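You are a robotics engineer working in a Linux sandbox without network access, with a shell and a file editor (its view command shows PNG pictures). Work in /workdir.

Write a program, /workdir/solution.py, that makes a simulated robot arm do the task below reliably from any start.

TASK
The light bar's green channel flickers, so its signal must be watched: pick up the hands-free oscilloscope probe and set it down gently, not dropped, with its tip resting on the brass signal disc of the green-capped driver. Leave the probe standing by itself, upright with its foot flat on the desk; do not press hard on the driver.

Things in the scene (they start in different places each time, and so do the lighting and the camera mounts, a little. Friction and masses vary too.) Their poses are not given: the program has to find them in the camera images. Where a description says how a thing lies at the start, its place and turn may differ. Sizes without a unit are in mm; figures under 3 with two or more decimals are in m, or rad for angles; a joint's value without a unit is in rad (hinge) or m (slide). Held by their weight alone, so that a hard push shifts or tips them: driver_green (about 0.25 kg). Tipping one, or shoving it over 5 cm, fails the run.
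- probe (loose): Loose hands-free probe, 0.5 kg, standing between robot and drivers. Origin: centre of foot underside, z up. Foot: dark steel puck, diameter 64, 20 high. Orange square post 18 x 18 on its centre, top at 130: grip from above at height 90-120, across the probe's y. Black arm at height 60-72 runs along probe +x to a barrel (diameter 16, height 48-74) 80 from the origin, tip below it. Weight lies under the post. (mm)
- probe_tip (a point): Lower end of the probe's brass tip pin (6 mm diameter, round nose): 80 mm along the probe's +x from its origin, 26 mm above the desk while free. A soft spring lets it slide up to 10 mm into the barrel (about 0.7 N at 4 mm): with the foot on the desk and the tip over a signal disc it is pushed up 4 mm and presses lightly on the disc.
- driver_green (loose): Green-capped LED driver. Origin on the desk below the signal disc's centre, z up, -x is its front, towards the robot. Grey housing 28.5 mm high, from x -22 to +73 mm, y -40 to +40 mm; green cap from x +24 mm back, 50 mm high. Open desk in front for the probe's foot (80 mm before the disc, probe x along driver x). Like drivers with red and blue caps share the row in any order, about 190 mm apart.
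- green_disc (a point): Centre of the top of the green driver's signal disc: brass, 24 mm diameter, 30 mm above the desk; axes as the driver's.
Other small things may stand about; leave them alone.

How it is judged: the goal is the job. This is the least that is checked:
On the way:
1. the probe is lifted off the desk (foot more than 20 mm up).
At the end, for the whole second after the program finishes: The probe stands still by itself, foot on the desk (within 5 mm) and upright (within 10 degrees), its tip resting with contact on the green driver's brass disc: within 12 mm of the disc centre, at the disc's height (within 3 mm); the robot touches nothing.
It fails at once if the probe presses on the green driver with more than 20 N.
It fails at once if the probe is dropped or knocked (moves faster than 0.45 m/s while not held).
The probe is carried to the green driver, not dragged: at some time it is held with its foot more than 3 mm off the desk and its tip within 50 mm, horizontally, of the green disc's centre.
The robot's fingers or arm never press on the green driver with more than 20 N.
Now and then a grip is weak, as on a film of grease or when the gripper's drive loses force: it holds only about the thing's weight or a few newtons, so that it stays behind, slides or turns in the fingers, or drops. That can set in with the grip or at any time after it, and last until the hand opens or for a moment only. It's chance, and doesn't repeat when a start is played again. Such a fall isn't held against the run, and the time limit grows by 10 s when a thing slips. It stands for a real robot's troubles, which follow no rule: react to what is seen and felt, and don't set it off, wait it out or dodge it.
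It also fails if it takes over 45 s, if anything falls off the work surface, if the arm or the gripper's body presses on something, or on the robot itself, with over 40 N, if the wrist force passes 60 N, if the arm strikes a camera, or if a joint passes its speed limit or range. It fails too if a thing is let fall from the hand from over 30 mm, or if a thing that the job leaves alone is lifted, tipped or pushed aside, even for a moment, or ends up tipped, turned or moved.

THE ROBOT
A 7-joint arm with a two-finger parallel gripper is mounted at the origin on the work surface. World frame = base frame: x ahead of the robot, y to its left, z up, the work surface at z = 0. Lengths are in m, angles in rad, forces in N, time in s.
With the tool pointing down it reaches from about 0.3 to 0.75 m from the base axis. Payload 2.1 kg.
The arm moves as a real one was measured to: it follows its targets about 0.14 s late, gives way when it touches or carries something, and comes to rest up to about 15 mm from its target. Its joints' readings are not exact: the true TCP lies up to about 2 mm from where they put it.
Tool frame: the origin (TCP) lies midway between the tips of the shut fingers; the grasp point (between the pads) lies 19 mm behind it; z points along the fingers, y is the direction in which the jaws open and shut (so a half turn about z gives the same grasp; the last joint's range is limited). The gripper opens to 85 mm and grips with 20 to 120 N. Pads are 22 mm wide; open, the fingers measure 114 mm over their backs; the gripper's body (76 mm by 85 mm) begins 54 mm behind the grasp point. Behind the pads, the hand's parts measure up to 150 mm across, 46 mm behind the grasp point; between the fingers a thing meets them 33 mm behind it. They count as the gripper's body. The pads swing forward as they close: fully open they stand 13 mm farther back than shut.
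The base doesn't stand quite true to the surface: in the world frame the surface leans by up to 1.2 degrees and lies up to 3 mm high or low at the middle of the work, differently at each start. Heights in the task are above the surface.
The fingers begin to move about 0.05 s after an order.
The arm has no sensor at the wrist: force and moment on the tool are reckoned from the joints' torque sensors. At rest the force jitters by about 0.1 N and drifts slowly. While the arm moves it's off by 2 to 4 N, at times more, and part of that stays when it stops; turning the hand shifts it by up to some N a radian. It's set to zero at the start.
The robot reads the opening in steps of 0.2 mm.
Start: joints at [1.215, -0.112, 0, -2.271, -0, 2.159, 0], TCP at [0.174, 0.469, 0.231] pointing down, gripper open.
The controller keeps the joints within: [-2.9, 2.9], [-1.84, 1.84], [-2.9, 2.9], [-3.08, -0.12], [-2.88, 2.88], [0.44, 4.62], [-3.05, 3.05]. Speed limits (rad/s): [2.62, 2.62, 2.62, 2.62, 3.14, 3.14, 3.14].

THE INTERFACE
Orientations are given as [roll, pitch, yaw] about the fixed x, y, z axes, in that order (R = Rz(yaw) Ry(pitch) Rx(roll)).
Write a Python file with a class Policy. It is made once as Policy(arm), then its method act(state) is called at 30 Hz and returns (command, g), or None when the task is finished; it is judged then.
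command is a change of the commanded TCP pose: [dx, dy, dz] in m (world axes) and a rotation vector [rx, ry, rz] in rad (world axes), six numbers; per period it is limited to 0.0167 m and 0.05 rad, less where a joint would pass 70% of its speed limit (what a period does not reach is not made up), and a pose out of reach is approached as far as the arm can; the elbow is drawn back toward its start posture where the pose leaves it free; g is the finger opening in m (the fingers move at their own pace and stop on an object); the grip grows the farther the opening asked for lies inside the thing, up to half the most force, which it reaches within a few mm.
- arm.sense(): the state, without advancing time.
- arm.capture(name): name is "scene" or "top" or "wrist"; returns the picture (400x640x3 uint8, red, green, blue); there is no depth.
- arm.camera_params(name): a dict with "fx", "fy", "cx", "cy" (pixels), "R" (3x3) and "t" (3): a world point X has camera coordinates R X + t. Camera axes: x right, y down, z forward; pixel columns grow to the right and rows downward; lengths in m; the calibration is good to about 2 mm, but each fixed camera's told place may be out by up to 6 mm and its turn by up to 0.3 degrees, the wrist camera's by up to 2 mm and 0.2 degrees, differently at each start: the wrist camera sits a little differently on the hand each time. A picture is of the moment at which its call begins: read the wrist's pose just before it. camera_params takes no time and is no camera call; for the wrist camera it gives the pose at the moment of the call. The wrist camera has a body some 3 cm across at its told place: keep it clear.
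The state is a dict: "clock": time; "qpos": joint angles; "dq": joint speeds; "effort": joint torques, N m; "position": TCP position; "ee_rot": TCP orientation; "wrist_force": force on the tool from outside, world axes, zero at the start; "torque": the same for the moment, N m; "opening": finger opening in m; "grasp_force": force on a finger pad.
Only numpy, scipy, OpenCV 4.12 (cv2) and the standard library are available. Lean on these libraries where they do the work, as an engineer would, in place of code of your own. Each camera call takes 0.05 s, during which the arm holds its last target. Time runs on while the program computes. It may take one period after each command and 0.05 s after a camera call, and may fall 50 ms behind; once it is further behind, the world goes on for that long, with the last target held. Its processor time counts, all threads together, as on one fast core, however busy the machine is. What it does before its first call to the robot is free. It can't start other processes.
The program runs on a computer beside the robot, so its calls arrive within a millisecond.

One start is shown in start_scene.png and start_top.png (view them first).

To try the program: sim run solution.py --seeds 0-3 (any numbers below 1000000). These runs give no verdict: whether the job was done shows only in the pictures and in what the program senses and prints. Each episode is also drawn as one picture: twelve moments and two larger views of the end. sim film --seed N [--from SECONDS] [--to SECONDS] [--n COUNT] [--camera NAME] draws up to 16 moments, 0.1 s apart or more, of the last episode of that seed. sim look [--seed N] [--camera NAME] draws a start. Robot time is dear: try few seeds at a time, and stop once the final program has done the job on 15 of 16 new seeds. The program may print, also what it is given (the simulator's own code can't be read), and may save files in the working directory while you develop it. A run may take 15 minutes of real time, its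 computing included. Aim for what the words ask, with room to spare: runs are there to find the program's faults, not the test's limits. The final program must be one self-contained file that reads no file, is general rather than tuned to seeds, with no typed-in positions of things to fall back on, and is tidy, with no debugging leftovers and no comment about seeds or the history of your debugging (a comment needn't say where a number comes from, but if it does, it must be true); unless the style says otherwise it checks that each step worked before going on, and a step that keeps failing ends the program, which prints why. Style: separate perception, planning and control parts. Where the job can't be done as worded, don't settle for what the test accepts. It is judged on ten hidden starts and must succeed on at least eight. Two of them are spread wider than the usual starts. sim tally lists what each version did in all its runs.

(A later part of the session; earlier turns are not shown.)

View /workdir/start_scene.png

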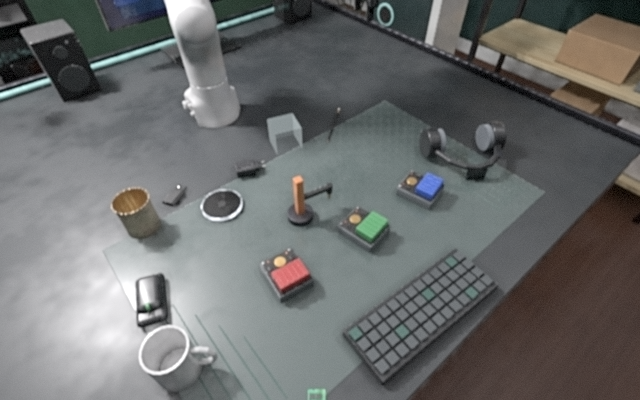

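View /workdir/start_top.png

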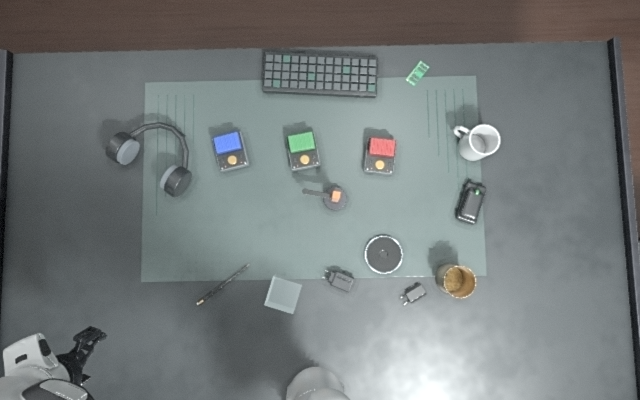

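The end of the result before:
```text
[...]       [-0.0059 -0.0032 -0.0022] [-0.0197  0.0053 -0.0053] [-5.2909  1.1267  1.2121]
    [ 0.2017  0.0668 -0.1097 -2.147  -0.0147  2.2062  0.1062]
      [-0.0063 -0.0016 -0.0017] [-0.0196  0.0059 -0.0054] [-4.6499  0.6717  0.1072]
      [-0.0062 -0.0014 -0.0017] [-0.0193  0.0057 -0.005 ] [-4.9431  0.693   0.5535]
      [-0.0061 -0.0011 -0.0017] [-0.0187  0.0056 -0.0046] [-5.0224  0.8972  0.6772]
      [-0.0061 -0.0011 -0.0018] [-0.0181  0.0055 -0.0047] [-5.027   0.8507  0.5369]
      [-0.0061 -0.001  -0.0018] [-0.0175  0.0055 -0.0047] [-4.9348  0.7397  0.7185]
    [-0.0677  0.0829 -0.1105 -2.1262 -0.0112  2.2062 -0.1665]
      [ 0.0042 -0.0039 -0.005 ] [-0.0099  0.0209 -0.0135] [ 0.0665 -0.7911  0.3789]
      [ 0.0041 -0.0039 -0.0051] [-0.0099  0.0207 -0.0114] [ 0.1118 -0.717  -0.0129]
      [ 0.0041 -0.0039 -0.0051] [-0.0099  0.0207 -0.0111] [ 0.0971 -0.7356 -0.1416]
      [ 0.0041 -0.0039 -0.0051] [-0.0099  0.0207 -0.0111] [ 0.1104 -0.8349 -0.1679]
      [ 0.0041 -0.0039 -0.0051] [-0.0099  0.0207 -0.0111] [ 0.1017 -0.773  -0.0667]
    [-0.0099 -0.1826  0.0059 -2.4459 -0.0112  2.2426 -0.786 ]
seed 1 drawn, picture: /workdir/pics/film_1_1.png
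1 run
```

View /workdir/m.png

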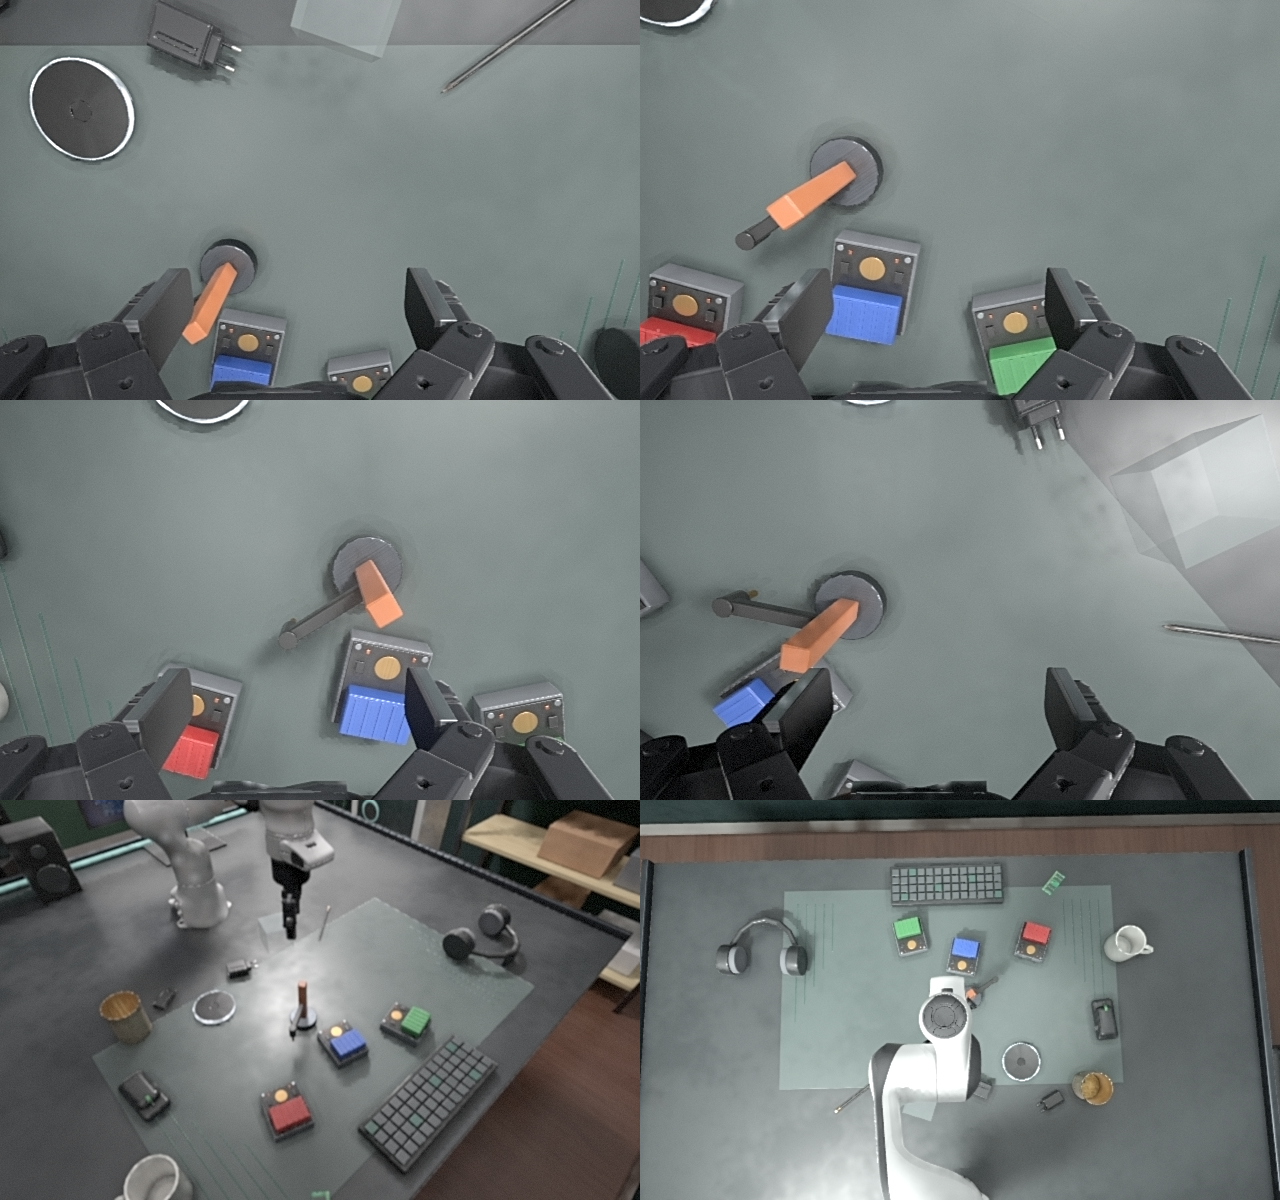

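```bash
cd /workdir; python3 -c "
import cv2,numpy as np,pickle
S,L=pickle.load(open('data/e0.pkl','rb'))
def z(i,x,y,w,h,k): return cv2.resize(S[i][3][y:y+h,x:x+w,::-1],None,fx=k,fy=k,interpolation=cv2.INTER_CUBIC)
a=z(5,260,120,200,200,3);b=z(6,50,140,200,200,3);c=z(0,240,100,120,120,5);d=z(1,270,160,120,120,5)
cv2.imwrite('m.png',np.vstack([np.hstack([a,b]),np.hstack([c,d])]))
for i,x,y in [(5,385,210),(5,372,180),(5,388,267),(5,320,212),(5,289,240),(5,300,150),(5,350,160),(4,380,370),(6,190,220),(6,156,258),(0,331,195),(0,272,144),(0,268,128),(1,302,200),(1,400,215),(1,414,226),(0,455,287)]:
  p=S[i][3][y:y+1,x:x+1]; print(i,x,y,p[0,0],cv2.cvtColor(p,cv2.COLOR_RGB2HSV)[0,0])
"
```

View /workdir/m.png

```text
5 385 210 [250 167 128] [ 10 124 250]
5 372 180 [176 125 105] [  8 103 176]
5 388 267 [216 178 130] [ 17 102 216]
5 320 212 [87 88 87] [60  3 88]
5 289 240 [111 111 111] [  0   0 111]
5 300 150 [138 148 146] [ 84  17 148]
5 350 160 [118 119 123] [114  10 123]
4 380 370 [116 183 128] [ 65  93 183]
6 190 220 [154 104  80] [ 10 123 154]
6 156 258 [214 143 109] [ 10 125 214]
0 331 195 [255 202 164] [ 13  91 255]
0 272 144 [245 213 154] [ 19  95 245]
0 268 128 [139 223 156] [ 66  96 223]
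1 302 200 [82 51 37] [  9 140  82]
1 400 215 [228 198 160] [ 17  76 228]
1 414 226 [122 175 130] [ 65  77 175]
0 455 287 [142 115  70] [ 19 129 142]
```

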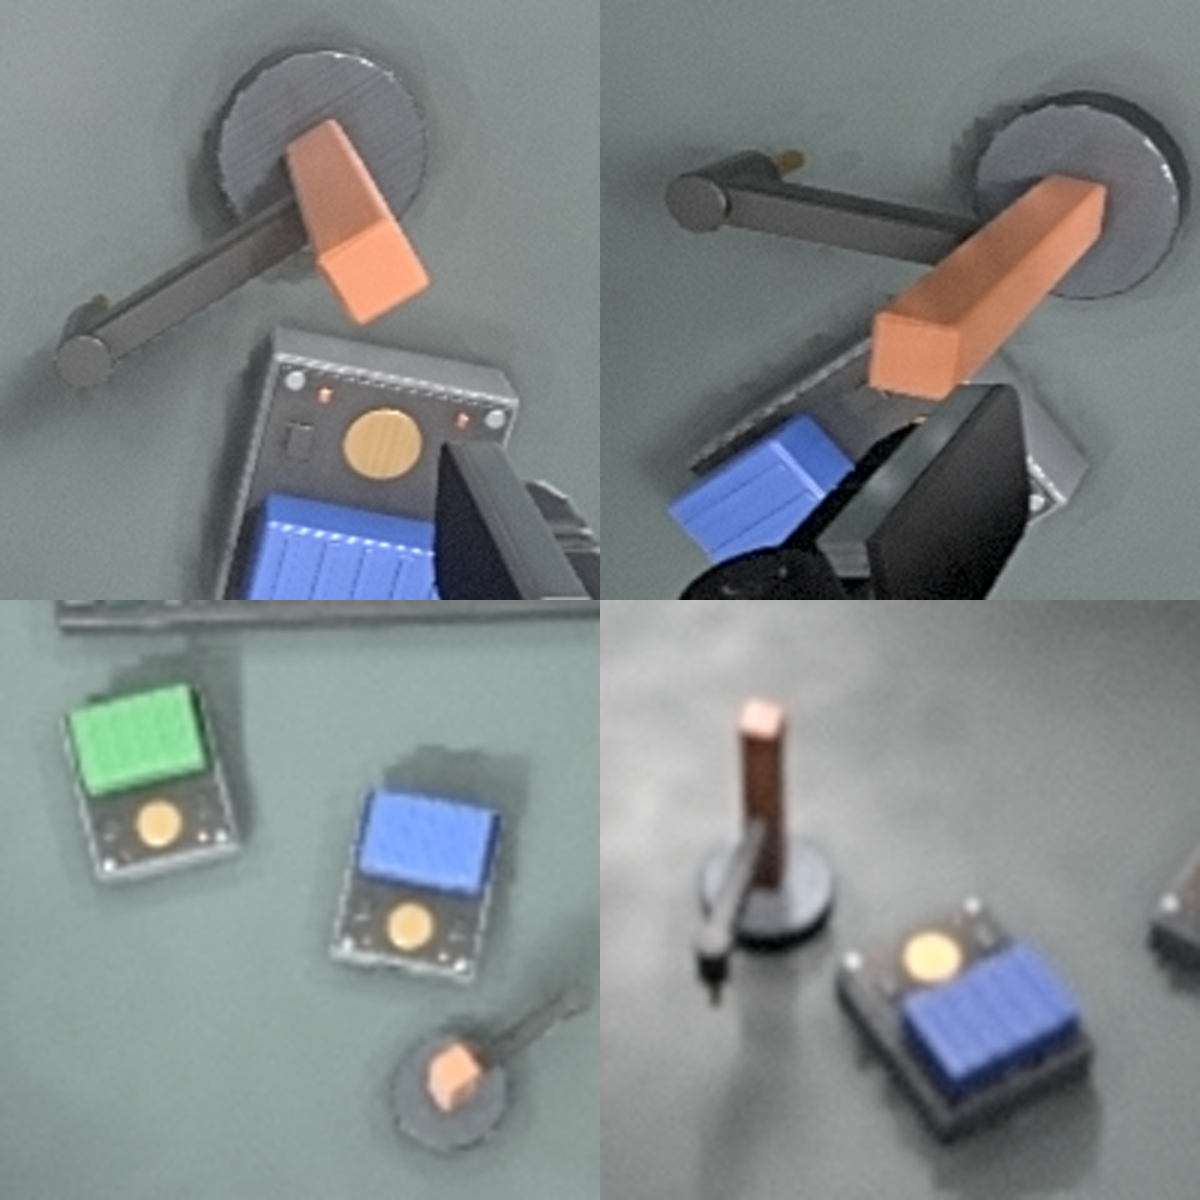

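```bash
cd /workdir; cat > solution.py <<'E'
"""Stand the hands-free probe with its tip on the green driver's signal disc.

Perception  finds things roughly in the fixed cameras, then fits their shapes to wrist pictures.
Planning    chooses viewpoints, the grip, the set-down pose and a carry path around the drivers.
Control     tracks smooth references, closing the loop on the measured pose and force.
Policy      runs the steps, checks each one and starts over from a fresh look when one fails.

Units are m, rad, N and s.
"""
import itertools
from collections import deque
from dataclasses import dataclass

import cv2
import numpy as np
from scipy.ndimage import map_coordinates
from scipy.optimize import least_squares
from scipy.spatial.transform import Rotation

cv2.setNumThreads(1)


# ------------------------------------------------------------------ geometry

class StepFailed(Exception):
    """A step did not have the effect it should have."""


@dataclass
class Pose:
    """Position, heading, and a small lean (rotation vector about the x and y axes)."""
    pos: np.ndarray
    yaw: float
    lean: tuple = (0.0, 0.0)

    @property
    def rot(self):
        return Rotation.from_rotvec([*self.lean, 0.0]) * Rotation.from_euler("z", self.yaw)

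    def apply(self, points):
        return np.asarray(points) @ self.rot.as_matrix().T + self.pos

    def shifted(self, x=0.0, y=0.0, z=0.0):
        """This pose moved along its own axes."""
        return Pose(self.apply([x, y, z]), self.yaw, self.lean)

    def vector(self):
        return np.array([*self.pos, self.yaw, *self.lean])

    @staticmethod
    def from_vector(v):
        return Pose(np.array(v[:3]), float(v[3]), tuple(v[4:6]))


def wrap(angle):
    return (angle + np.pi) % (2 * np.pi) - np.pi


def bearing(pos):
    return np.arctan2(pos[1], pos[0])


def box(x, y, z):
    return np.array(list(itertools.product(x, y, z)))


def circle(x, z, radius, n=24):
    a = np.linspace(0, 2 * np.pi, n, endpoint=False)
    return np.column_stack([x + radius * np.cos(a), radius * np.sin(a), np.full(n, z)])


FOOT_RADIUS = 0.032
POST_WIDTH = 0.018
TIP_REACH = 0.080
BARREL_RADIUS, BARREL_TOP = 0.008, 0.074
ARM_HALF_WIDTH, ARM_TOP = 0.006, 0.072
POST = box((-0.009, 0.009), (-0.009, 0.009), (0.020, 0.130))
ARM = box((0.0, TIP_REACH), (-ARM_HALF_WIDTH, ARM_HALF_WIDTH), (0.060, ARM_TOP))
BARREL = np.vstack([circle(TIP_REACH, z, BARREL_RADIUS) for z in (0.048, BARREL_TOP)])
PIN = np.vstack([circle(TIP_REACH, z, 0.003) for z in (0.026, 0.048)])

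DISC_RADIUS, DISC_TOP = 0.012, 0.030
DISC = circle(0.0, DISC_TOP, DISC_RADIUS)
HOUSING_X, HOUSING_Y = (-0.022, 0.073), (-0.040, 0.040)
CAP_X, CAP_Y, CAP_TOP = (0.024, 0.070), (-0.034, 0.034), 0.050
CAP = box(CAP_X, CAP_Y, (0.0285, CAP_TOP))

REACH = (0.28, 0.80)
GRASP_POINT_BACK = 0.019
FINGERS_DOWN = Rotation.from_euler("x", np.pi)


# ---------------------------------------------------------------- perception

# Colours as (hue centre, hue half width, least saturation) on OpenCV's HSV scales.
ORANGE = (10, 5, 70)
WARM = (17, 12, 50)
CAP_COLOURS = {"green": (64, 14, 60), "red": (179, 6, 70), "blue": (111, 12, 70)}

FINGER_ROW = 255            # the fingers show below this row of a wrist picture
FINGER_GAP = (205, 395)     # columns that stay free between the open fingers
PALM_ROW = 375


class View:
    """A picture with its camera model and the tool's pose at that moment."""

    def __init__(self, arm, name):
        state = arm.sense()
        params = arm.camera_params(name)
        self.rgb = arm.capture(name)
        self.hsv = cv2.cvtColor(cv2.GaussianBlur(self.rgb, (3, 3), 0), cv2.COLOR_RGB2HSV)
        self.R, self.t = np.array(params["R"]), np.array(params["t"])
        self.focal = np.array([params["fx"], params["fy"]])
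        self.centre = np.array([params["cx"], params["cy"]])
        self.tool_pos = np.array(state["position"])
        self.tool_rot = Rotation.from_euler("xyz", state["ee_rot"])
        self.free = np.zeros(self.rgb.shape[:2], np.uint8)
        self.free[3:-3, 3:-3] = 1
        if name == "wrist":
            self.free[FINGER_ROW:] = 0
            if state["opening"] > 0.08:
                self.free[FINGER_ROW:PALM_ROW, slice(*FINGER_GAP)] = 1

    def project(self, points):
        cam = points @ self.R.T + self.t
        return cam[..., :2] / cam[..., 2:] * self.focal + self.centre

    def back_project(self, pixels, height):
        rays = np.column_stack([(pixels - self.centre) / self.focal, np.ones(len(pixels))]) @ self.R
        eye = -self.R.T @ self.t
        return eye + rays * (height - eye[2]) / rays[:, 2:]

    def silhouette(self, points):
        """Convex outline of a shape in the picture."""
        pixels = self.project(points)
        return pixels[cv2.convexHull(pixels.astype(np.float32), returnPoints=False)[:, 0]]

    def cover(self, shapes, margin):
        """Mask of what the shapes cover, grown by a margin in pixels."""
        mask = np.zeros_like(self.free)
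        for shape in shapes:
            cv2.fillConvexPoly(mask, np.round(self.silhouette(shape)).astype(np.int32), 1)
        return cv2.dilate(mask, np.ones((2 * margin + 1,) * 2, np.uint8))

    def mask(self, colour):
        hue, width, saturation = colour
        hues = np.abs((np.arange(256) - hue + 90) % 180 - 90) <= width
        bright = cv2.inRange(self.hsv, (0, saturation, 35), (255, 255, 255))
        return cv2.LUT(self.hsv[..., 0], hues.astype(np.uint8)) & bright

    def outline(self, colour, shape, hidden=()):
        """Edge pixels of the patch of this colour that overlaps the expected shape most."""
        count, labels = cv2.connectedComponents(self.mask(colour))
        overlap = np.bincount(labels[self.cover([shape], 6) > 0], minlength=count)
        overlap[0] = 0
        if overlap.max() < 40:
            return np.empty((0, 2))
        patch = (labels == overlap.argmax()).astype(np.uint8)
        edge = np.vstack(cv2.findContours(patch, cv2.RETR_EXTERNAL, cv2.CHAIN_APPROX_NONE)[0])[:, 0]
        usable = self.free > self.cover(hidden, 3)
        return edge[usable[edge[:, 1], edge[:, 0]]].astype(float)


def sample(image, pixels):
    return map_coordinates(image, [pixels[..., 1], pixels[..., 0]], order=1)


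def hull_distance(hull, pixels):
    """Signed distance of pixels from the sides of a convex outline, positive outside."""
    sides = np.roll(hull, -1, axis=0) - hull
    normals = sides[:, ::-1] * [1, -1] / np.linalg.norm(sides, axis=1, keepdims=True)
    return (pixels @ normals.T - (hull * normals).sum(axis=1)).max(axis=1)


def fit_pose(parts, guess, sigma, what):
    """Fit a pose to outlines; parts are (view, model points, edge pixels).

    sigma says how well each entry of the guess is known; an entry with zero is kept.
    """
    if any(len(edge) < 20 for _, _, edge in parts):
        raise StepFailed(f"{what} is not in view")
    parts = [(view, model, edge[::1 + len(edge) // 120]) for view, model, edge in parts]
    sigma = np.array(sigma, float)
    loose = sigma > 0

    def pose_at(x):
        v = guess.vector()
        v[loose] += x[:-1] * sigma[loose]
        return Pose.from_vector(v)

    def misfit(x):
        """Pixel errors; the last unknown is how far blur moves a patch's edge."""
        pose = pose_at(x)
        rot = pose.rot.as_matrix()
        return np.concatenate([hull_distance(view.silhouette(model @ rot.T + pose.pos), edge) - x[-1]
                               for view, model, edge in parts])

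    x = np.zeros(loose.sum() + 1)
    for loss, scale in (("soft_l1", 2.0), ("cauchy", 0.8)):
        x = least_squares(lambda x: np.concatenate([misfit(x), x]), x, loss=loss, f_scale=scale,
                          ftol=1e-3, max_nfev=15).x
    if np.mean(np.abs(misfit(x)) < 2.0) < 0.6 or abs(x[-1]) > 2.5:
        raise StepFailed(f"what is seen does not match {what}")
    return pose_at(x)


def spot_driver(top, colour):
    """Rough pose of a driver from its cap in the top view, or None."""
    size = np.array([np.ptp(CAP_X), np.ptp(CAP_Y)])
    best, best_error = None, 0.6
    for contour in cv2.findContours(top.mask(colour), cv2.RETR_EXTERNAL, cv2.CHAIN_APPROX_NONE)[0]:
        if len(contour) < 30:
            continue
        points = top.back_project(contour[:, 0].astype(float), CAP_TOP)[:, :2].astype(np.float32)
        centre, sides, angle = cv2.minAreaRect(points)
        if min(sides) < 0.01 or not REACH[0] < np.hypot(*centre) < REACH[1] + 0.05:
            continue
        fill = cv2.contourArea(points) / np.prod(sides)
        error = np.abs(np.log(np.sort(sides) / size)).sum() + 1 - fill
        if error < best_error:
            yaw = np.radians(angle) + (np.pi / 2 if sides[0] > sides[1] else 0.0)
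            if np.cos(yaw - bearing(centre)) < 0:
                yaw += np.pi
            best = Pose(np.array([*centre, 0.0]), wrap(yaw)).shifted(x=-np.mean(CAP_X))
            best_error = error
    return best


def spot_probe(views):
    """Rough place of the probe: where an upright post would look orange in all the views."""
    x, y = np.meshgrid(np.arange(0.15, REACH[1], 0.005), np.arange(-0.6, 0.6, 0.005))
    within = (np.hypot(x, y) > REACH[0]) & (np.hypot(x, y) < REACH[1])
    places = np.column_stack([x[within], y[within], np.zeros(within.sum())])
    axes = places[:, None] + np.linspace(0.04, 0.125, 6)[:, None] * [0, 0, 1]
    score = np.ones(len(places))
    for view in views:
        orange = view.mask(ORANGE).astype(np.float32)
        narrow = cv2.GaussianBlur(orange, (0, 0), 4) - cv2.blur(orange, (41, 41))
        score *= sample(narrow.clip(0), view.project(axes)).mean(axis=1)
    if score.max() < 0.003:
        raise StepFailed("no orange post is seen standing on the desk")
    return places[score.argmax()]


def measure_driver(views, guess):
    """Driver pose from the outlines of its disc and green cap."""
    green = CAP_COLOURS["green"]
    caps = [(v, CAP, v.outline(green, guess.apply(CAP))) for v in views]
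    pose = fit_pose(caps, guess, (0.02, 0.02, 0.01, 0.2, 0, 0), "the green cap")
    discs = [(v, DISC, v.outline(WARM, pose.apply(DISC))) for v in views]
    pose = fit_pose(discs, pose, (0.01, 0.01, 0.01, 0, 0, 0), "the signal disc")
    return pose


def remeasure_disc(views, driver, probe):
    """Driver pose from what the probe leaves uncovered of the disc."""
    hidden = [probe.apply(shape) for shape in (POST, ARM, BARREL, PIN)]
    discs = [(v, DISC, v.outline(WARM, driver.apply(DISC), hidden)) for v in views]
    discs = [part for part in discs if len(part[2]) >= 20] or discs
    return fit_pose(discs, driver, (0.005, 0.005, 0, 0, 0, 0), "the signal disc")


def arm_edge_strength(view, probe, yaws):
    """For each heading, how strongly the picture shows the top edges of arm and barrel."""
    along = np.linspace(0.022, 0.068, 14)
    rim = circle(TIP_REACH, BARREL_TOP, BARREL_RADIUS, 16)
    points = np.vstack([[(x, side * ARM_HALF_WIDTH, ARM_TOP) for side in (-1, 1) for x in along], rim])
    normals = np.vstack([np.tile([0, 1, 0], (2 * len(along), 1)),
                         (rim - rim.mean(axis=0)) / BARREL_RADIUS])
    rots = (Rotation.from_rotvec([*probe.lean, 0.0]) * Rotation.from_euler("z", yaws[:, None])).as_matrix()
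    smooth = cv2.GaussianBlur(view.rgb, (0, 0), 0.8).astype(np.float32)
    step = 0.0
    for channel in cv2.split(smooth):
        inner, outer = (sample(channel, view.project((points + d * normals) @ rots.transpose(0, 2, 1) + probe.pos))
                        for d in (-0.001, 0.001))
        step = step + np.abs(outer - inner) / (outer + inner + 20)
    usable = (view.free > view.cover([probe.apply(POST)], 4)).astype(np.float32)
    weight = sample(usable, view.project(points @ rots.transpose(0, 2, 1) + probe.pos))
    return (np.tanh(step / 0.25) * weight).sum(axis=1), weight.sum(axis=1)


def measure_probe(views, place):
    """Probe pose: the post gives place and lean, and the arm picks one of its four headings."""
    guess = Pose(place, 0.0)
    parts = [(v, POST, v.outline(WARM, guess.apply(POST))) for v in views]
    post = fit_post(parts, place)
    around = np.radians(np.arange(-6, 6.1, 0.25))
    yaws = post.yaw + np.arange(4)[:, None] * np.pi / 2 + around
    total, seen = np.sum([arm_edge_strength(v, post, yaws.ravel()) for v in views], axis=0)
    strength = (total / (seen + 10)).reshape(yaws.shape)
    runner_up, best = np.sort(strength.max(axis=1))[-2:]
    if best < 1.2 * runner_up:
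        raise StepFailed("cannot tell where the probe's arm points")
    return Pose(post.pos, wrap(yaws.ravel()[strength.argmax()]), post.lean)


def fit_post(parts, place):
    """Post pose up to a quarter turn, from the first starting heading that fits."""
    for yaw in (0.0, 0.5, -0.5):
        try:
            rough = fit_pose(parts, Pose(place, yaw), (0.02, 0.02, 0.01, 0.5, 0.02, 0.02), "the probe's post")
            return rough
        except StepFailed as failure:
            reason = failure
    raise reason


def measure_held(view, expected):
    """Where the held probe's origin appears to be in the tool frame.

    Its depth is taken as expected, so a slide along the fingers shows as a sideways shift.
    """
    upright = view.tool_rot * FINGERS_DOWN.inv()
    yaw = upright.as_euler("xyz")[2]
    lean = (upright * Rotation.from_euler("z", -yaw)).as_rotvec()[:2]
    guess = Pose(view.tool_pos + view.tool_rot.apply(expected), yaw, tuple(lean))
    part = (view, POST, view.outline(WARM, guess.apply(POST)))
    seen = fit_pose([part], guess, (0.01, 0.01, 0, 0, 0, 0), "the held post")
    return view.tool_rot.inv().apply(seen.pos - view.tool_pos)


# ------------------------------------------------------------------ planning
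# A hand pose is the TCP's Pose with z up and x along the tool's x; the fingers point down from it.

GRIP_HEIGHT = 0.107
CARRY_HEIGHT = 0.035
LOOK_HEIGHT = 0.175
WRIST_TURN = 2.85           # how far the hand may head away from the bearing of its place


def reachable_yaw(pos, yaw):
    return bearing(pos) + np.clip(wrap(yaw - bearing(pos)), -WRIST_TURN, WRIST_TURN)


def viewpoints(place, yaw, ahead, start):
    """Two hand poses side by side above a place, the one nearer to start first."""
    above = Pose(np.array([place[0], place[1], LOOK_HEIGHT]), yaw)
    return sorted((above.shifted(ahead, side) for side in (-0.04, 0.04)),
                  key=lambda pose: np.linalg.norm(pose.pos - start))


def grip_pose(probe):
    hand = probe.shifted(z=GRIP_HEIGHT - GRASP_POINT_BACK)
    return Pose(hand.pos, reachable_yaw(hand.pos, probe.yaw), probe.lean)


def goal_pose(driver, lean):
    """The probe's pose with its tip on the disc."""
    return Pose(driver.pos, driver.yaw, lean).shifted(x=-TIP_REACH)


def holding(probe, in_hand):
    """The hand pose that puts the held probe at a pose."""
    return probe.shifted(*-FINGERS_DOWN.apply(in_hand))


def clearance(points, driver, x_range, y_range):
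    """Horizontal distance of points from a rectangle in a driver's frame, negative inside."""
    local = (points - driver.pos[:2]) @ driver.rot.as_matrix()[:2, :2]
    outside = np.abs(local - [np.mean(x_range), np.mean(y_range)]) - [np.ptp(x_range) / 2, np.ptp(y_range) / 2]
    return np.linalg.norm(outside.clip(0), axis=-1) + outside.max(axis=-1).clip(max=0)


def carry_path(start, end, target, others):
    """Pose vectors along a short curve on which the probe could be stood down at any point.

    The curve bends back from the row of drivers as far as foot and tip need to stay clear.
    """
    u = np.linspace(0, 1, 40)[:, None]
    a, b = start.vector(), end.vector()
    back = -np.mean([[np.cos(d.yaw), np.sin(d.yaw)] for d in [target, *others]], axis=0)
    pulls = np.linspace(0, 0.2, 9)
    options = np.array(list(itertools.product(pulls, pulls, (-1, 0, 1))))[:, None]
    paths = np.tile(a + u * (b - a), (len(options), 1, 1))
    paths[..., :2] += 3 * u * (1 - u) * ((1 - u) * options[..., :1] + u * options[..., 1:2]) * back
    paths[..., 3:4] += u * (1 - u) * options[..., 2:] * (b[3] - a[3])
    foot, yaw = paths[..., :2], paths[..., 3]
    tip = foot + TIP_REACH * np.stack([np.cos(yaw), np.sin(yaw)], axis=-1)

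    def intrusion(points, driver, x_range, room):
        return (room - clearance(points, driver, x_range, HOUSING_Y)).clip(0).mean(axis=1)

    cost = np.linalg.norm(np.diff(foot, axis=1), axis=-1).sum(axis=1) + 0.005 * np.abs(options[:, 0, 2])
    cost += 15 * intrusion(tip, target, CAP_X, BARREL_RADIUS + 0.008)
    for driver in others:
        cost += 15 * intrusion(tip, driver, HOUSING_X, BARREL_RADIUS + 0.012)
    for driver in [target, *others]:
        cost += 100 * intrusion(foot, driver, HOUSING_X, FOOT_RADIUS + 0.02)
    return paths[cost.argmin()]


# ------------------------------------------------------------------- control

PERIOD = 1 / 30
ARM_LAG = 0.16
TRIM_GAIN = 0.10
OPEN, SHUT = 0.085, 0.0
BUMP_FORCE = 18.0


class Controller:
    """Motions as generators of (command, opening), one per period."""

    def __init__(self, state):
        self.state = state
        self.ref = Pose(np.array(state["position"]), state["ee_rot"][2])
        self.history = deque([(state["clock"], self.ref.vector())], maxlen=15)
        self.opening = OPEN

    @property
    def pos(self):
        return np.array(self.state["position"])

    @property
    def rot(self):
        return Rotation.from_euler("xyz", self.state["ee_rot"])

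    @property
    def force(self):
        return np.array(self.state["wrist_force"])

    def error(self, pose):
        return np.concatenate([pose.pos - self.pos, (pose.rot * FINGERS_DOWN * self.rot.inv()).as_rotvec()])

    def step(self, ref, trim=1.0):
        """Advance the reference, and trim out the error from where the arm should be by now."""
        now = self.state["clock"]
        times, refs = zip(*self.history)
        due = Pose.from_vector([np.interp(now - ARM_LAG, times, column) for column in np.transpose(refs)])
        command = np.concatenate([ref.pos - self.ref.pos, (ref.rot * self.ref.rot.inv()).as_rotvec()])
        command += TRIM_GAIN * np.multiply(trim, self.error(due))
        self.ref = ref
        self.history.append((now, ref.vector()))
        return command, self.opening

    def hold(self, duration, trim=1.0):
        for _ in range(round(duration / PERIOD)):
            yield self.step(self.ref, trim)

    def follow(self, path, speed, turn_speed=1.2, watch=None):
        """Ease along a path of pose vectors, keeping under the given peak speeds."""
        steps = np.diff(path, axis=0)
        times = np.hypot(np.linalg.norm(steps[:, :3], axis=1) / speed, steps[:, 3] / turn_speed)
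        times = np.concatenate([[0], np.cumsum(times + 1e-6)])
        count = int(np.ceil(max(1.5 * times[-1], 0.4) / PERIOD))
        for u in np.linspace(0, 1, count + 1)[1:]:
            t = times[-1] * u * u * (3 - 2 * u)
            yield self.step(Pose.from_vector([np.interp(t, times, column) for column in path.T]))
            if watch:
                watch()

    def move(self, pose, speed=0.35, watch=None):
        yield from self.follow(np.array([self.ref.vector(), pose.vector()]), speed, watch=watch)

    def settle(self, tolerance, timeout=1.2, watch=None):
        """Wait until the arm is at its reference and nearly still."""
        for _ in range(round(timeout / PERIOD)):
            yield self.step(self.ref)
            if watch:
                watch()
            error = self.error(self.ref)
            if (np.linalg.norm(error[:3]) < tolerance and np.linalg.norm(error[3:]) < 8 * tolerance
                    and np.abs(self.state["dq"]).max() < 0.04):
                return
        if np.linalg.norm(self.error(self.ref)[:3]) > tolerance + 0.006:
            raise StepFailed("the arm does not reach its target")

    def bump_guard(self):
        """A watch that fails when the force on the tool jumps from its present value."""
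        before = self.force

        def watch():
            if np.linalg.norm(self.force - before) > BUMP_FORCE:
                raise StepFailed("the hand has met something")
        return watch

    def set_opening(self, opening, speed):
        """Ramp the fingers' order without trimming, so that the arm may yield to what it holds."""
        count = int(np.ceil(abs(opening - self.opening) / speed / PERIOD))
        for self.opening in np.linspace(self.opening, opening, count + 1)[1:]:
            yield self.step(self.ref, trim=0.0)

    def lower_until_contact(self, floor, speed, force_rise):
        """Creep down until the upward force rises (True) or the TCP reaches the floor (False)."""
        forces = deque([self.force[2]], maxlen=3)
        before = self.force[2]
        while self.pos[2] > floor and self.ref.pos[2] > floor - 0.015:
            ref = Pose(self.ref.pos - [0, 0, speed * PERIOD], self.ref.yaw, self.ref.lean)
            yield self.step(ref, trim=[1, 1, 0, 1, 1, 1])
            forces.append(self.force[2])
            if np.mean(forces) - before > force_rise:
                return True
        return False

    def rebase_height(self):
        """Take the arm's present height as the reference, as after a move that ended in contact."""
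        self.ref = Pose(np.array([*self.ref.pos[:2], self.pos[2]]), self.ref.yaw, self.ref.lean)
        self.history.clear()
        self.history.append((self.state["clock"], self.ref.vector()))


# ---------------------------------------------------------------------- task

ATTEMPTS = 5
SLIP_LIMIT = 0.0015         # apparent shift of the probe in the hand
WATCH_INTERVAL = 0.25
TOUCH_FORCE = 6.0
TIP_TOLERANCE = 0.006


class Policy:
    def __init__(self, arm):
        self.arm = arm
        self.control = None
        self.steps = self.run()
        self.driver = None      # the green driver's pose
        self.others = []        # the other drivers' poses
        self.place = None       # where the probe is thought to be
        self.in_hand = None     # the held probe's origin in the tool frame
        self.last_watch = 0.0

    def act(self, state):
        if self.control is None:
            self.control = Controller(state)
        self.control.state = state
        return next(self.steps, None)

    def run(self):
        try:
            yield from self.retry(self.find_things)
            yield from self.retry(self.place_probe)
        except StepFailed as failure:
            print(f"Stopped, the job is not done: {failure}")

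    def retry(self, step):
        for _ in range(ATTEMPTS):
            try:
                return (yield from step())
            except StepFailed as failure:
                print(f"{self.control.state['clock']:.1f} s: {failure}")
                reason = failure
                yield from self.recover()
        raise reason

    def look(self, place, yaw, ahead):
        views = []
        for pose in viewpoints(place, yaw, ahead, self.control.pos):
            yield from self.control.move(pose)
            yield from self.control.settle(0.01)
            views.append(View(self.arm, "wrist"))
        return views

    def find_things(self):
        if self.driver is None or self.place is None:
            top = View(self.arm, "top")
            drivers = {name: spot_driver(top, colour) for name, colour in CAP_COLOURS.items()}
            self.driver = drivers.pop("green")
            self.others = [pose for pose in drivers.values() if pose is not None]
            if self.driver is None:
                raise StepFailed("no green-capped driver is seen")
            self.place = spot_probe([top, View(self.arm, "scene")])
        views = yield from self.look(self.driver.pos, self.driver.yaw, ahead=0.03)
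        self.driver = measure_driver(views, self.driver)

    def place_probe(self):
        probe, _ = yield from self.find_probe(ahead=0.035)
        yield from self.pick(probe)
        goal = goal_pose(self.driver, probe.lean)
        yield from self.carry(probe, goal)
        yield from self.set_down(goal)
        yield from self.release()
        yield from self.check_result()

    def find_probe(self, ahead):
        views = yield from self.look(self.place, self.control.ref.yaw, ahead)
        probe = measure_probe(views, self.place)
        self.place = probe.pos
        if np.hypot(*probe.lean) > 0.15:
            raise StepFailed("the probe is not standing upright")
        return probe, views

    def pick(self, probe):
        control, hand = self.control, grip_pose(probe)
        yield from control.move(hand.shifted(z=0.065))
        yield from control.settle(0.004)
        yield from control.set_opening(0.05, speed=2.0)
        yield from control.move(hand, speed=0.15, watch=control.bump_guard())
        yield from control.settle(0.001)
        yield from control.set_opening(POST_WIDTH + 0.008, speed=0.15)
        yield from control.set_opening(POST_WIDTH - 0.008, speed=0.04)
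        control.opening = SHUT
        yield from control.hold(0.25, trim=0.0)
        self.in_hand = control.rot.inv().apply(probe.pos - control.pos) * [1, 0, 1]
        if abs(control.state["opening"] - POST_WIDTH) > 0.004:
            raise StepFailed("the fingers have not closed squarely on the post")
        self.in_hand = measure_held(View(self.arm, "wrist"), self.in_hand)

    def watch_grip(self, look_now=False):
        """Fail if the probe has left the fingers or shifted in them."""
        state = self.control.state
        if state["opening"] < POST_WIDTH - 0.006:
            raise StepFailed("the probe has left the fingers")
        self.place = np.array([*(self.control.pos + self.control.rot.apply(self.in_hand))[:2], self.place[2]])
        if look_now or state["clock"] - self.last_watch > WATCH_INTERVAL:
            self.last_watch = state["clock"]
            seen = measure_held(View(self.arm, "wrist"), self.in_hand)
            if np.linalg.norm(seen - self.in_hand) > SLIP_LIMIT:
                raise StepFailed("the probe has slipped in the fingers")

    def carry(self, probe, goal):
        control, bump = self.control, self.control.bump_guard()

        def watch():
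            bump()
            self.watch_grip()

        yield from control.move(control.ref.shifted(z=CARRY_HEIGHT), speed=0.10, watch=watch)
        yield from control.settle(0.004, watch=watch)
        self.watch_grip(look_now=True)
        above = holding(goal.shifted(z=CARRY_HEIGHT), self.in_hand)
        path = carry_path(control.ref, above, self.driver, self.others)
        yield from control.follow(path, speed=0.18, turn_speed=1.0, watch=watch)
        yield from control.settle(0.003, watch=watch)

    def set_down(self, goal):
        control, hand = self.control, holding(goal, self.in_hand)
        yield from control.move(hand.shifted(z=0.010), speed=0.06, watch=self.watch_grip)
        yield from control.settle(0.001, watch=self.watch_grip)
        self.watch_grip(look_now=True)
        touched = yield from control.lower_until_contact(hand.pos[2] - 0.007, 0.015, TOUCH_FORCE)
        self.place = goal.pos
        if not touched:
            print("no firm contact was felt down to below the desk's height")

    def release(self):
        control = self.control
        control.opening = min(control.state["opening"], POST_WIDTH - 0.004)
        yield from control.set_opening(POST_WIDTH + 0.008, speed=0.03)
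        control.opening = OPEN
        yield from control.hold(0.3, trim=0.0)
        self.in_hand = None
        yield from self.rise()

    def rise(self):
        control = self.control
        control.rebase_height()
        yield from control.move(Pose(np.array([*control.ref.pos[:2], LOOK_HEIGHT]), control.ref.yaw), speed=0.25)

    def check_result(self):
        probe, views = yield from self.find_probe(ahead=0.02)
        self.driver = remeasure_disc(views, self.driver, probe)
        miss = np.linalg.norm((probe.apply([TIP_REACH, 0, DISC_TOP]) - self.driver.pos)[:2])
        if miss > TIP_TOLERANCE:
            raise StepFailed(f"the tip is {1000 * miss:.1f} mm from the disc's centre")
        print(f"Done: the probe stands with its tip {1000 * miss:.1f} mm from the disc's centre.")

    def recover(self):
        """Stand the probe down if it is still in the fingers, and get the hand clear of it."""
        control = self.control
        yield from control.hold(0.2, trim=0.0)
        if self.in_hand is not None and control.state["opening"] > POST_WIDTH - 0.006:
            floor = self.place[2] + self.in_hand[2] - 0.007
            yield from control.lower_until_contact(floor, 0.03, TOUCH_FORCE + 2)
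            yield from self.release()
        else:
            self.in_hand = None
            yield from self.rise()
            control.opening = OPEN
E
cat > off.py <<'E'
import pickle,time,numpy as np,cv2
import solution as S
np.set_printoptions(precision=4,suppress=True,linewidth=160)
class A:
    def __init__(s,sh): s.sh=sh
    def sense(s): return s.sh[1]
    def camera_params(s,n): return s.sh[2]
    def capture(s,n): return s.sh[3]
def V(sh): return S.View(A(sh),sh[0])
def draw(v,shapes):
    im=cv2.resize(v.rgb[...,::-1],None,fx=2,fy=2,interpolation=cv2.INTER_CUBIC)
    for s in shapes: cv2.polylines(im,[np.round((v.silhouette(s)*2+.5)*16).astype(np.int32)],True,(255,0,255),1,cv2.LINE_AA,4)
    return im
if __name__=='__main__':
    sh,L=pickle.load(open('data/e0.pkl','rb')); vs=[V(s) for s in sh]
    t=time.time(); D={n:S.spot_driver(vs[0],c) for n,c in S.CAP_COLOURS.items()}; print(D,time.time()-t)
    t=time.time(); p=S.spot_probe(vs[:2]); print(p,time.time()-t)
    t=time.time(); P=S.measure_probe(vs[4:6],p); print(P,time.time()-t)
    print(S.measure_probe(vs[5:7],p))
    S.CAP_COLOURS['green']=S.CAP_COLOURS['blue']
    t=time.time(); d=S.measure_driver(vs[4:6],D['blue']); print(d,time.time()-t)
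    cv2.imwrite('m.png',np.vstack([draw(v,[P.apply(x) for x in (S.POST,S.ARM,S.BARREL,S.PIN)]+[d.apply(S.CAP),d.apply(S.DISC)]) for v in vs[4:6]]))
    T=np.array([l[0]['clock'] for l in L[1:]]);X=np.array([l[0]['position'] for l in L[1:]]);C=np.array([l[1] for l in L[1:]])
    for lag in np.arange(.06,.24,.02):
        e=X[:,1]-np.interp(T-lag,T,C[:,1]); print(round(lag,2),e.std())
E
python3 off.py
```

View /workdir/m.png

```text
{'green': Pose(pos=array([0.6813, 0.1087, 0.    ]), yaw=np.float64(0.22951754775061772), lean=(0.0, 0.0)), 'red': Pose(pos=array([ 0.6591, -0.2122,  0.    ]), yaw=np.float64(-0.35076521349044576), lean=(0.0, 0.0)), 'blue': Pose(pos=array([ 0.6216, -0.026 ,  0.    ]), yaw=np.float64(-0.2204361018544212), lean=(0.0, 0.0))} 0.002620220184326172
[ 0.535 -0.05   0.   ] 0.03796100616455078
Pose(pos=array([ 0.5374, -0.0569, -0.0004]), yaw=np.float64(-1.0001802204694066), lean=(np.float64(-0.004900352216304173), np.float64(0.013215389471815624))) 0.044158935546875
Pose(pos=array([ 0.5385, -0.0552, -0.0046]), yaw=np.float64(-0.9972202713841227), lean=(np.float64(0.009346744100788939), np.float64(0.010518406057727537)))
Pose(pos=array([ 0.627 , -0.0359, -0.0012]), yaw=-0.21023873774926272, lean=(np.float64(0.0), np.float64(0.0))) 0.025381088256835938
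0.06 0.010271975309108004
0.08 0.008432456461565653
0.1 0.006616705868596182
0.12 0.004860070446270695
0.14 0.0032533677101804336
0.16 0.0021717863946005647
0.18 0.0024545143428564573
0.2 0.0038027692356838207
0.22 0.005485980082223815
```

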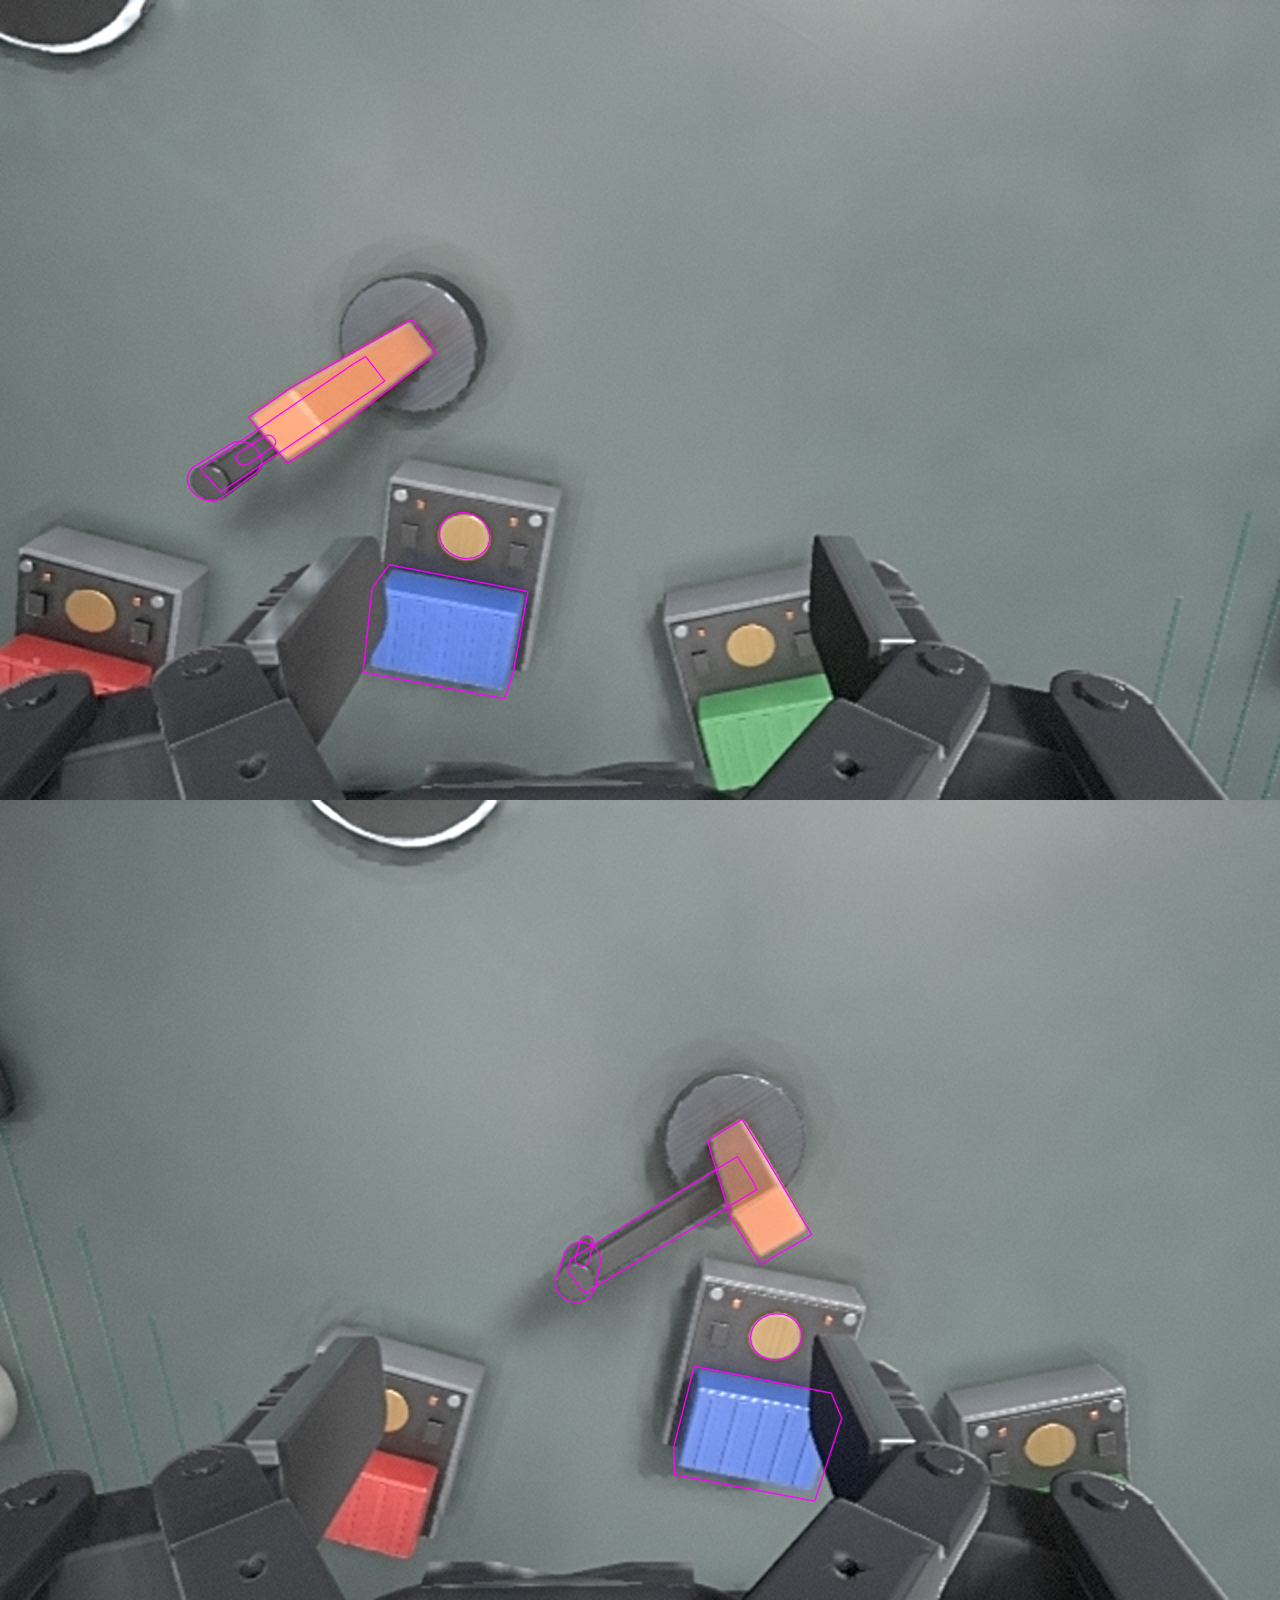

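```bash
cd /workdir; sed -i 's/CAP_X, CAP_Y, CAP_TOP = .*/CAP_X, CAP_Y, CAP_TOP = (0.024, 0.068), (-0.032, 0.032), 0.050/; s/ARM_HALF_WIDTH, ARM_TOP = 0.006/ARM_HALF_WIDTH, ARM_TOP = 0.005/' solution.py
cat > wrap.txt <<'E'

import pickle, time, os
np.set_printoptions(precision=4,suppress=True,linewidth=160)
_P=Policy; SH=[]; LOG=[]; EV=[]; NOW=[0]
class _Arm:
    def __init__(s,a): s.a=a
    def sense(s): s.st=s.a.sense(); return s.st
    def camera_params(s,n): s.p=s.a.camera_params(n); return s.p
    def capture(s,n):
        im=s.a.capture(n); SH.append((n,s.st,s.p,im)); return im
def _w(name,show=True):
    f=globals()[name]
    def g(*a,**k):
        t=time.process_time(); r=f(*a,**k); EV.append((name,NOW[0],len(SH),r))
        if show: print(f'{NOW[0]:.2f} {name} {1000*(time.process_time()-t):.0f}ms',r.vector() if isinstance(r,Pose) else r)
        return r
    globals()[name]=g
for n in('spot_probe','measure_driver','measure_probe','remeasure_disc'): _w(n)
_w('measure_held',False); _w('carry_path',False); _w('spot_driver',False)
class Policy(_P):
    def __init__(s,arm): super().__init__(_Arm(arm))
    def act(s,st):
        NOW[0]=st['clock']; r=super().act(st)
        g=s.steps; names=[]
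        while g is not None and g.gi_frame is not None: names.append(g.gi_code.co_name); g=g.gi_yieldfrom
        LOG.append((st,s.control.ref.vector(),r,names))
        if r is None:
            H=np.array([e[3] for e in EV if e[0]=='measure_held'])
            if len(H): print('held',H[0],'max shift mm',1000*np.linalg.norm(H-H[0],axis=1).max())
            ev=[(a,b,c,d.vector() if isinstance(d,Pose) else d) for a,b,c,d in EV]
            fn=f'data/r{int(time.time()*10)%10**7}.pkl'; pickle.dump((SH,LOG,ev),open(fn,'wb')); print(fn)
        return r
E
cat solution.py wrap.txt > dev.py; sim run dev.py --seeds 1-2
```

```text
seed 1: ran (46.25 s, 0.13 s of it while the program computed)
  peaks (forces smoothed over 0.04 s; joint_speed as a share of its limit): {'wrist_N': 9.22, 'joint_speed': 0.59}
  printed:
    0.00 spot_probe 60ms [ 0.535 -0.05   0.   ]
    5.68 measure_driver 36ms [ 0.6899  0.1003 -0.0034  0.2384  0.      0.    ]
    8.78 measure_probe 40ms [ 0.5386 -0.057  -0.0015 -0.9876  0.0042  0.0049]
    14.0 s: the probe has slipped in the fingers
    19.05 measure_probe 60ms [ 0.5345 -0.0544  0.0014 -0.9745  0.0059  0.0238]
    24.1 s: the probe has slipped in the fingers
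    27.55 measure_probe 64ms [ 0.5341 -0.0553  0.0008 -0.9791  0.0038  0.02  ]
    44.77 measure_probe 64ms [ 0.6131  0.0823 -0.0015  0.2261  0.0028  0.0275]
    44.77 remeasure_disc 16ms [ 0.6888  0.1009 -0.0034  0.2384  0.      0.    ]
    Done: the probe stands with its tip 3.1 mm from the disc's centre.
    held [-0.003   0.0016  0.0896] max shift mm 6.396064455480466
    data/r2243435.pkl
seed 2: ran (54.68 s)
  peaks (forces smoothed over 0.04 s; joint_speed as a share of its limit): {'wrist_N': 9.14, 'joint_speed': 0.66}
  printed:
    0.00 spot_probe 52ms [0.445 0.065 0.   ]
    6.3 s: what is seen does not match the green cap
    8.48 measure_driver 44ms [ 0.7048 -0.0093 -0.0017 -0.1967  0.      0.    ]
    11.88 measure_probe 60ms [ 0.4383  0.062  -0.0001  1.4353  0.0019 -0.0087]
    25.1 s: the probe has slipped in the fingers
    29.72 measure_probe 48ms [ 0.6268  0.0071  0.0002 -0.1956  0.0257 -0.0168]
    34.7 s: what is seen does not match the held post
    38.92 measure_probe 36ms [ 0.6267  0.0101  0.0005 -0.2055  0.0378 -0.0144]
    53.33 measure_probe 44ms [ 0.6253  0.0068 -0.0005 -0.1943  0.0287 -0.0106]
    53.33 remeasure_disc 12ms [ 0.7044 -0.0088 -0.0017 -0.1967  0.      0.    ]
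    Done: the probe stands with its tip 1.2 mm from the disc's centre.
    held [-0.0009 -0.0008  0.0895] max shift mm 1.8845676936238251
    data/r2243494.pkl
seed 1 drawn, picture: /workdir/pics/film_3_1.png
seed 2 drawn, picture: /workdir/pics/film_3_2.png
2 run
```

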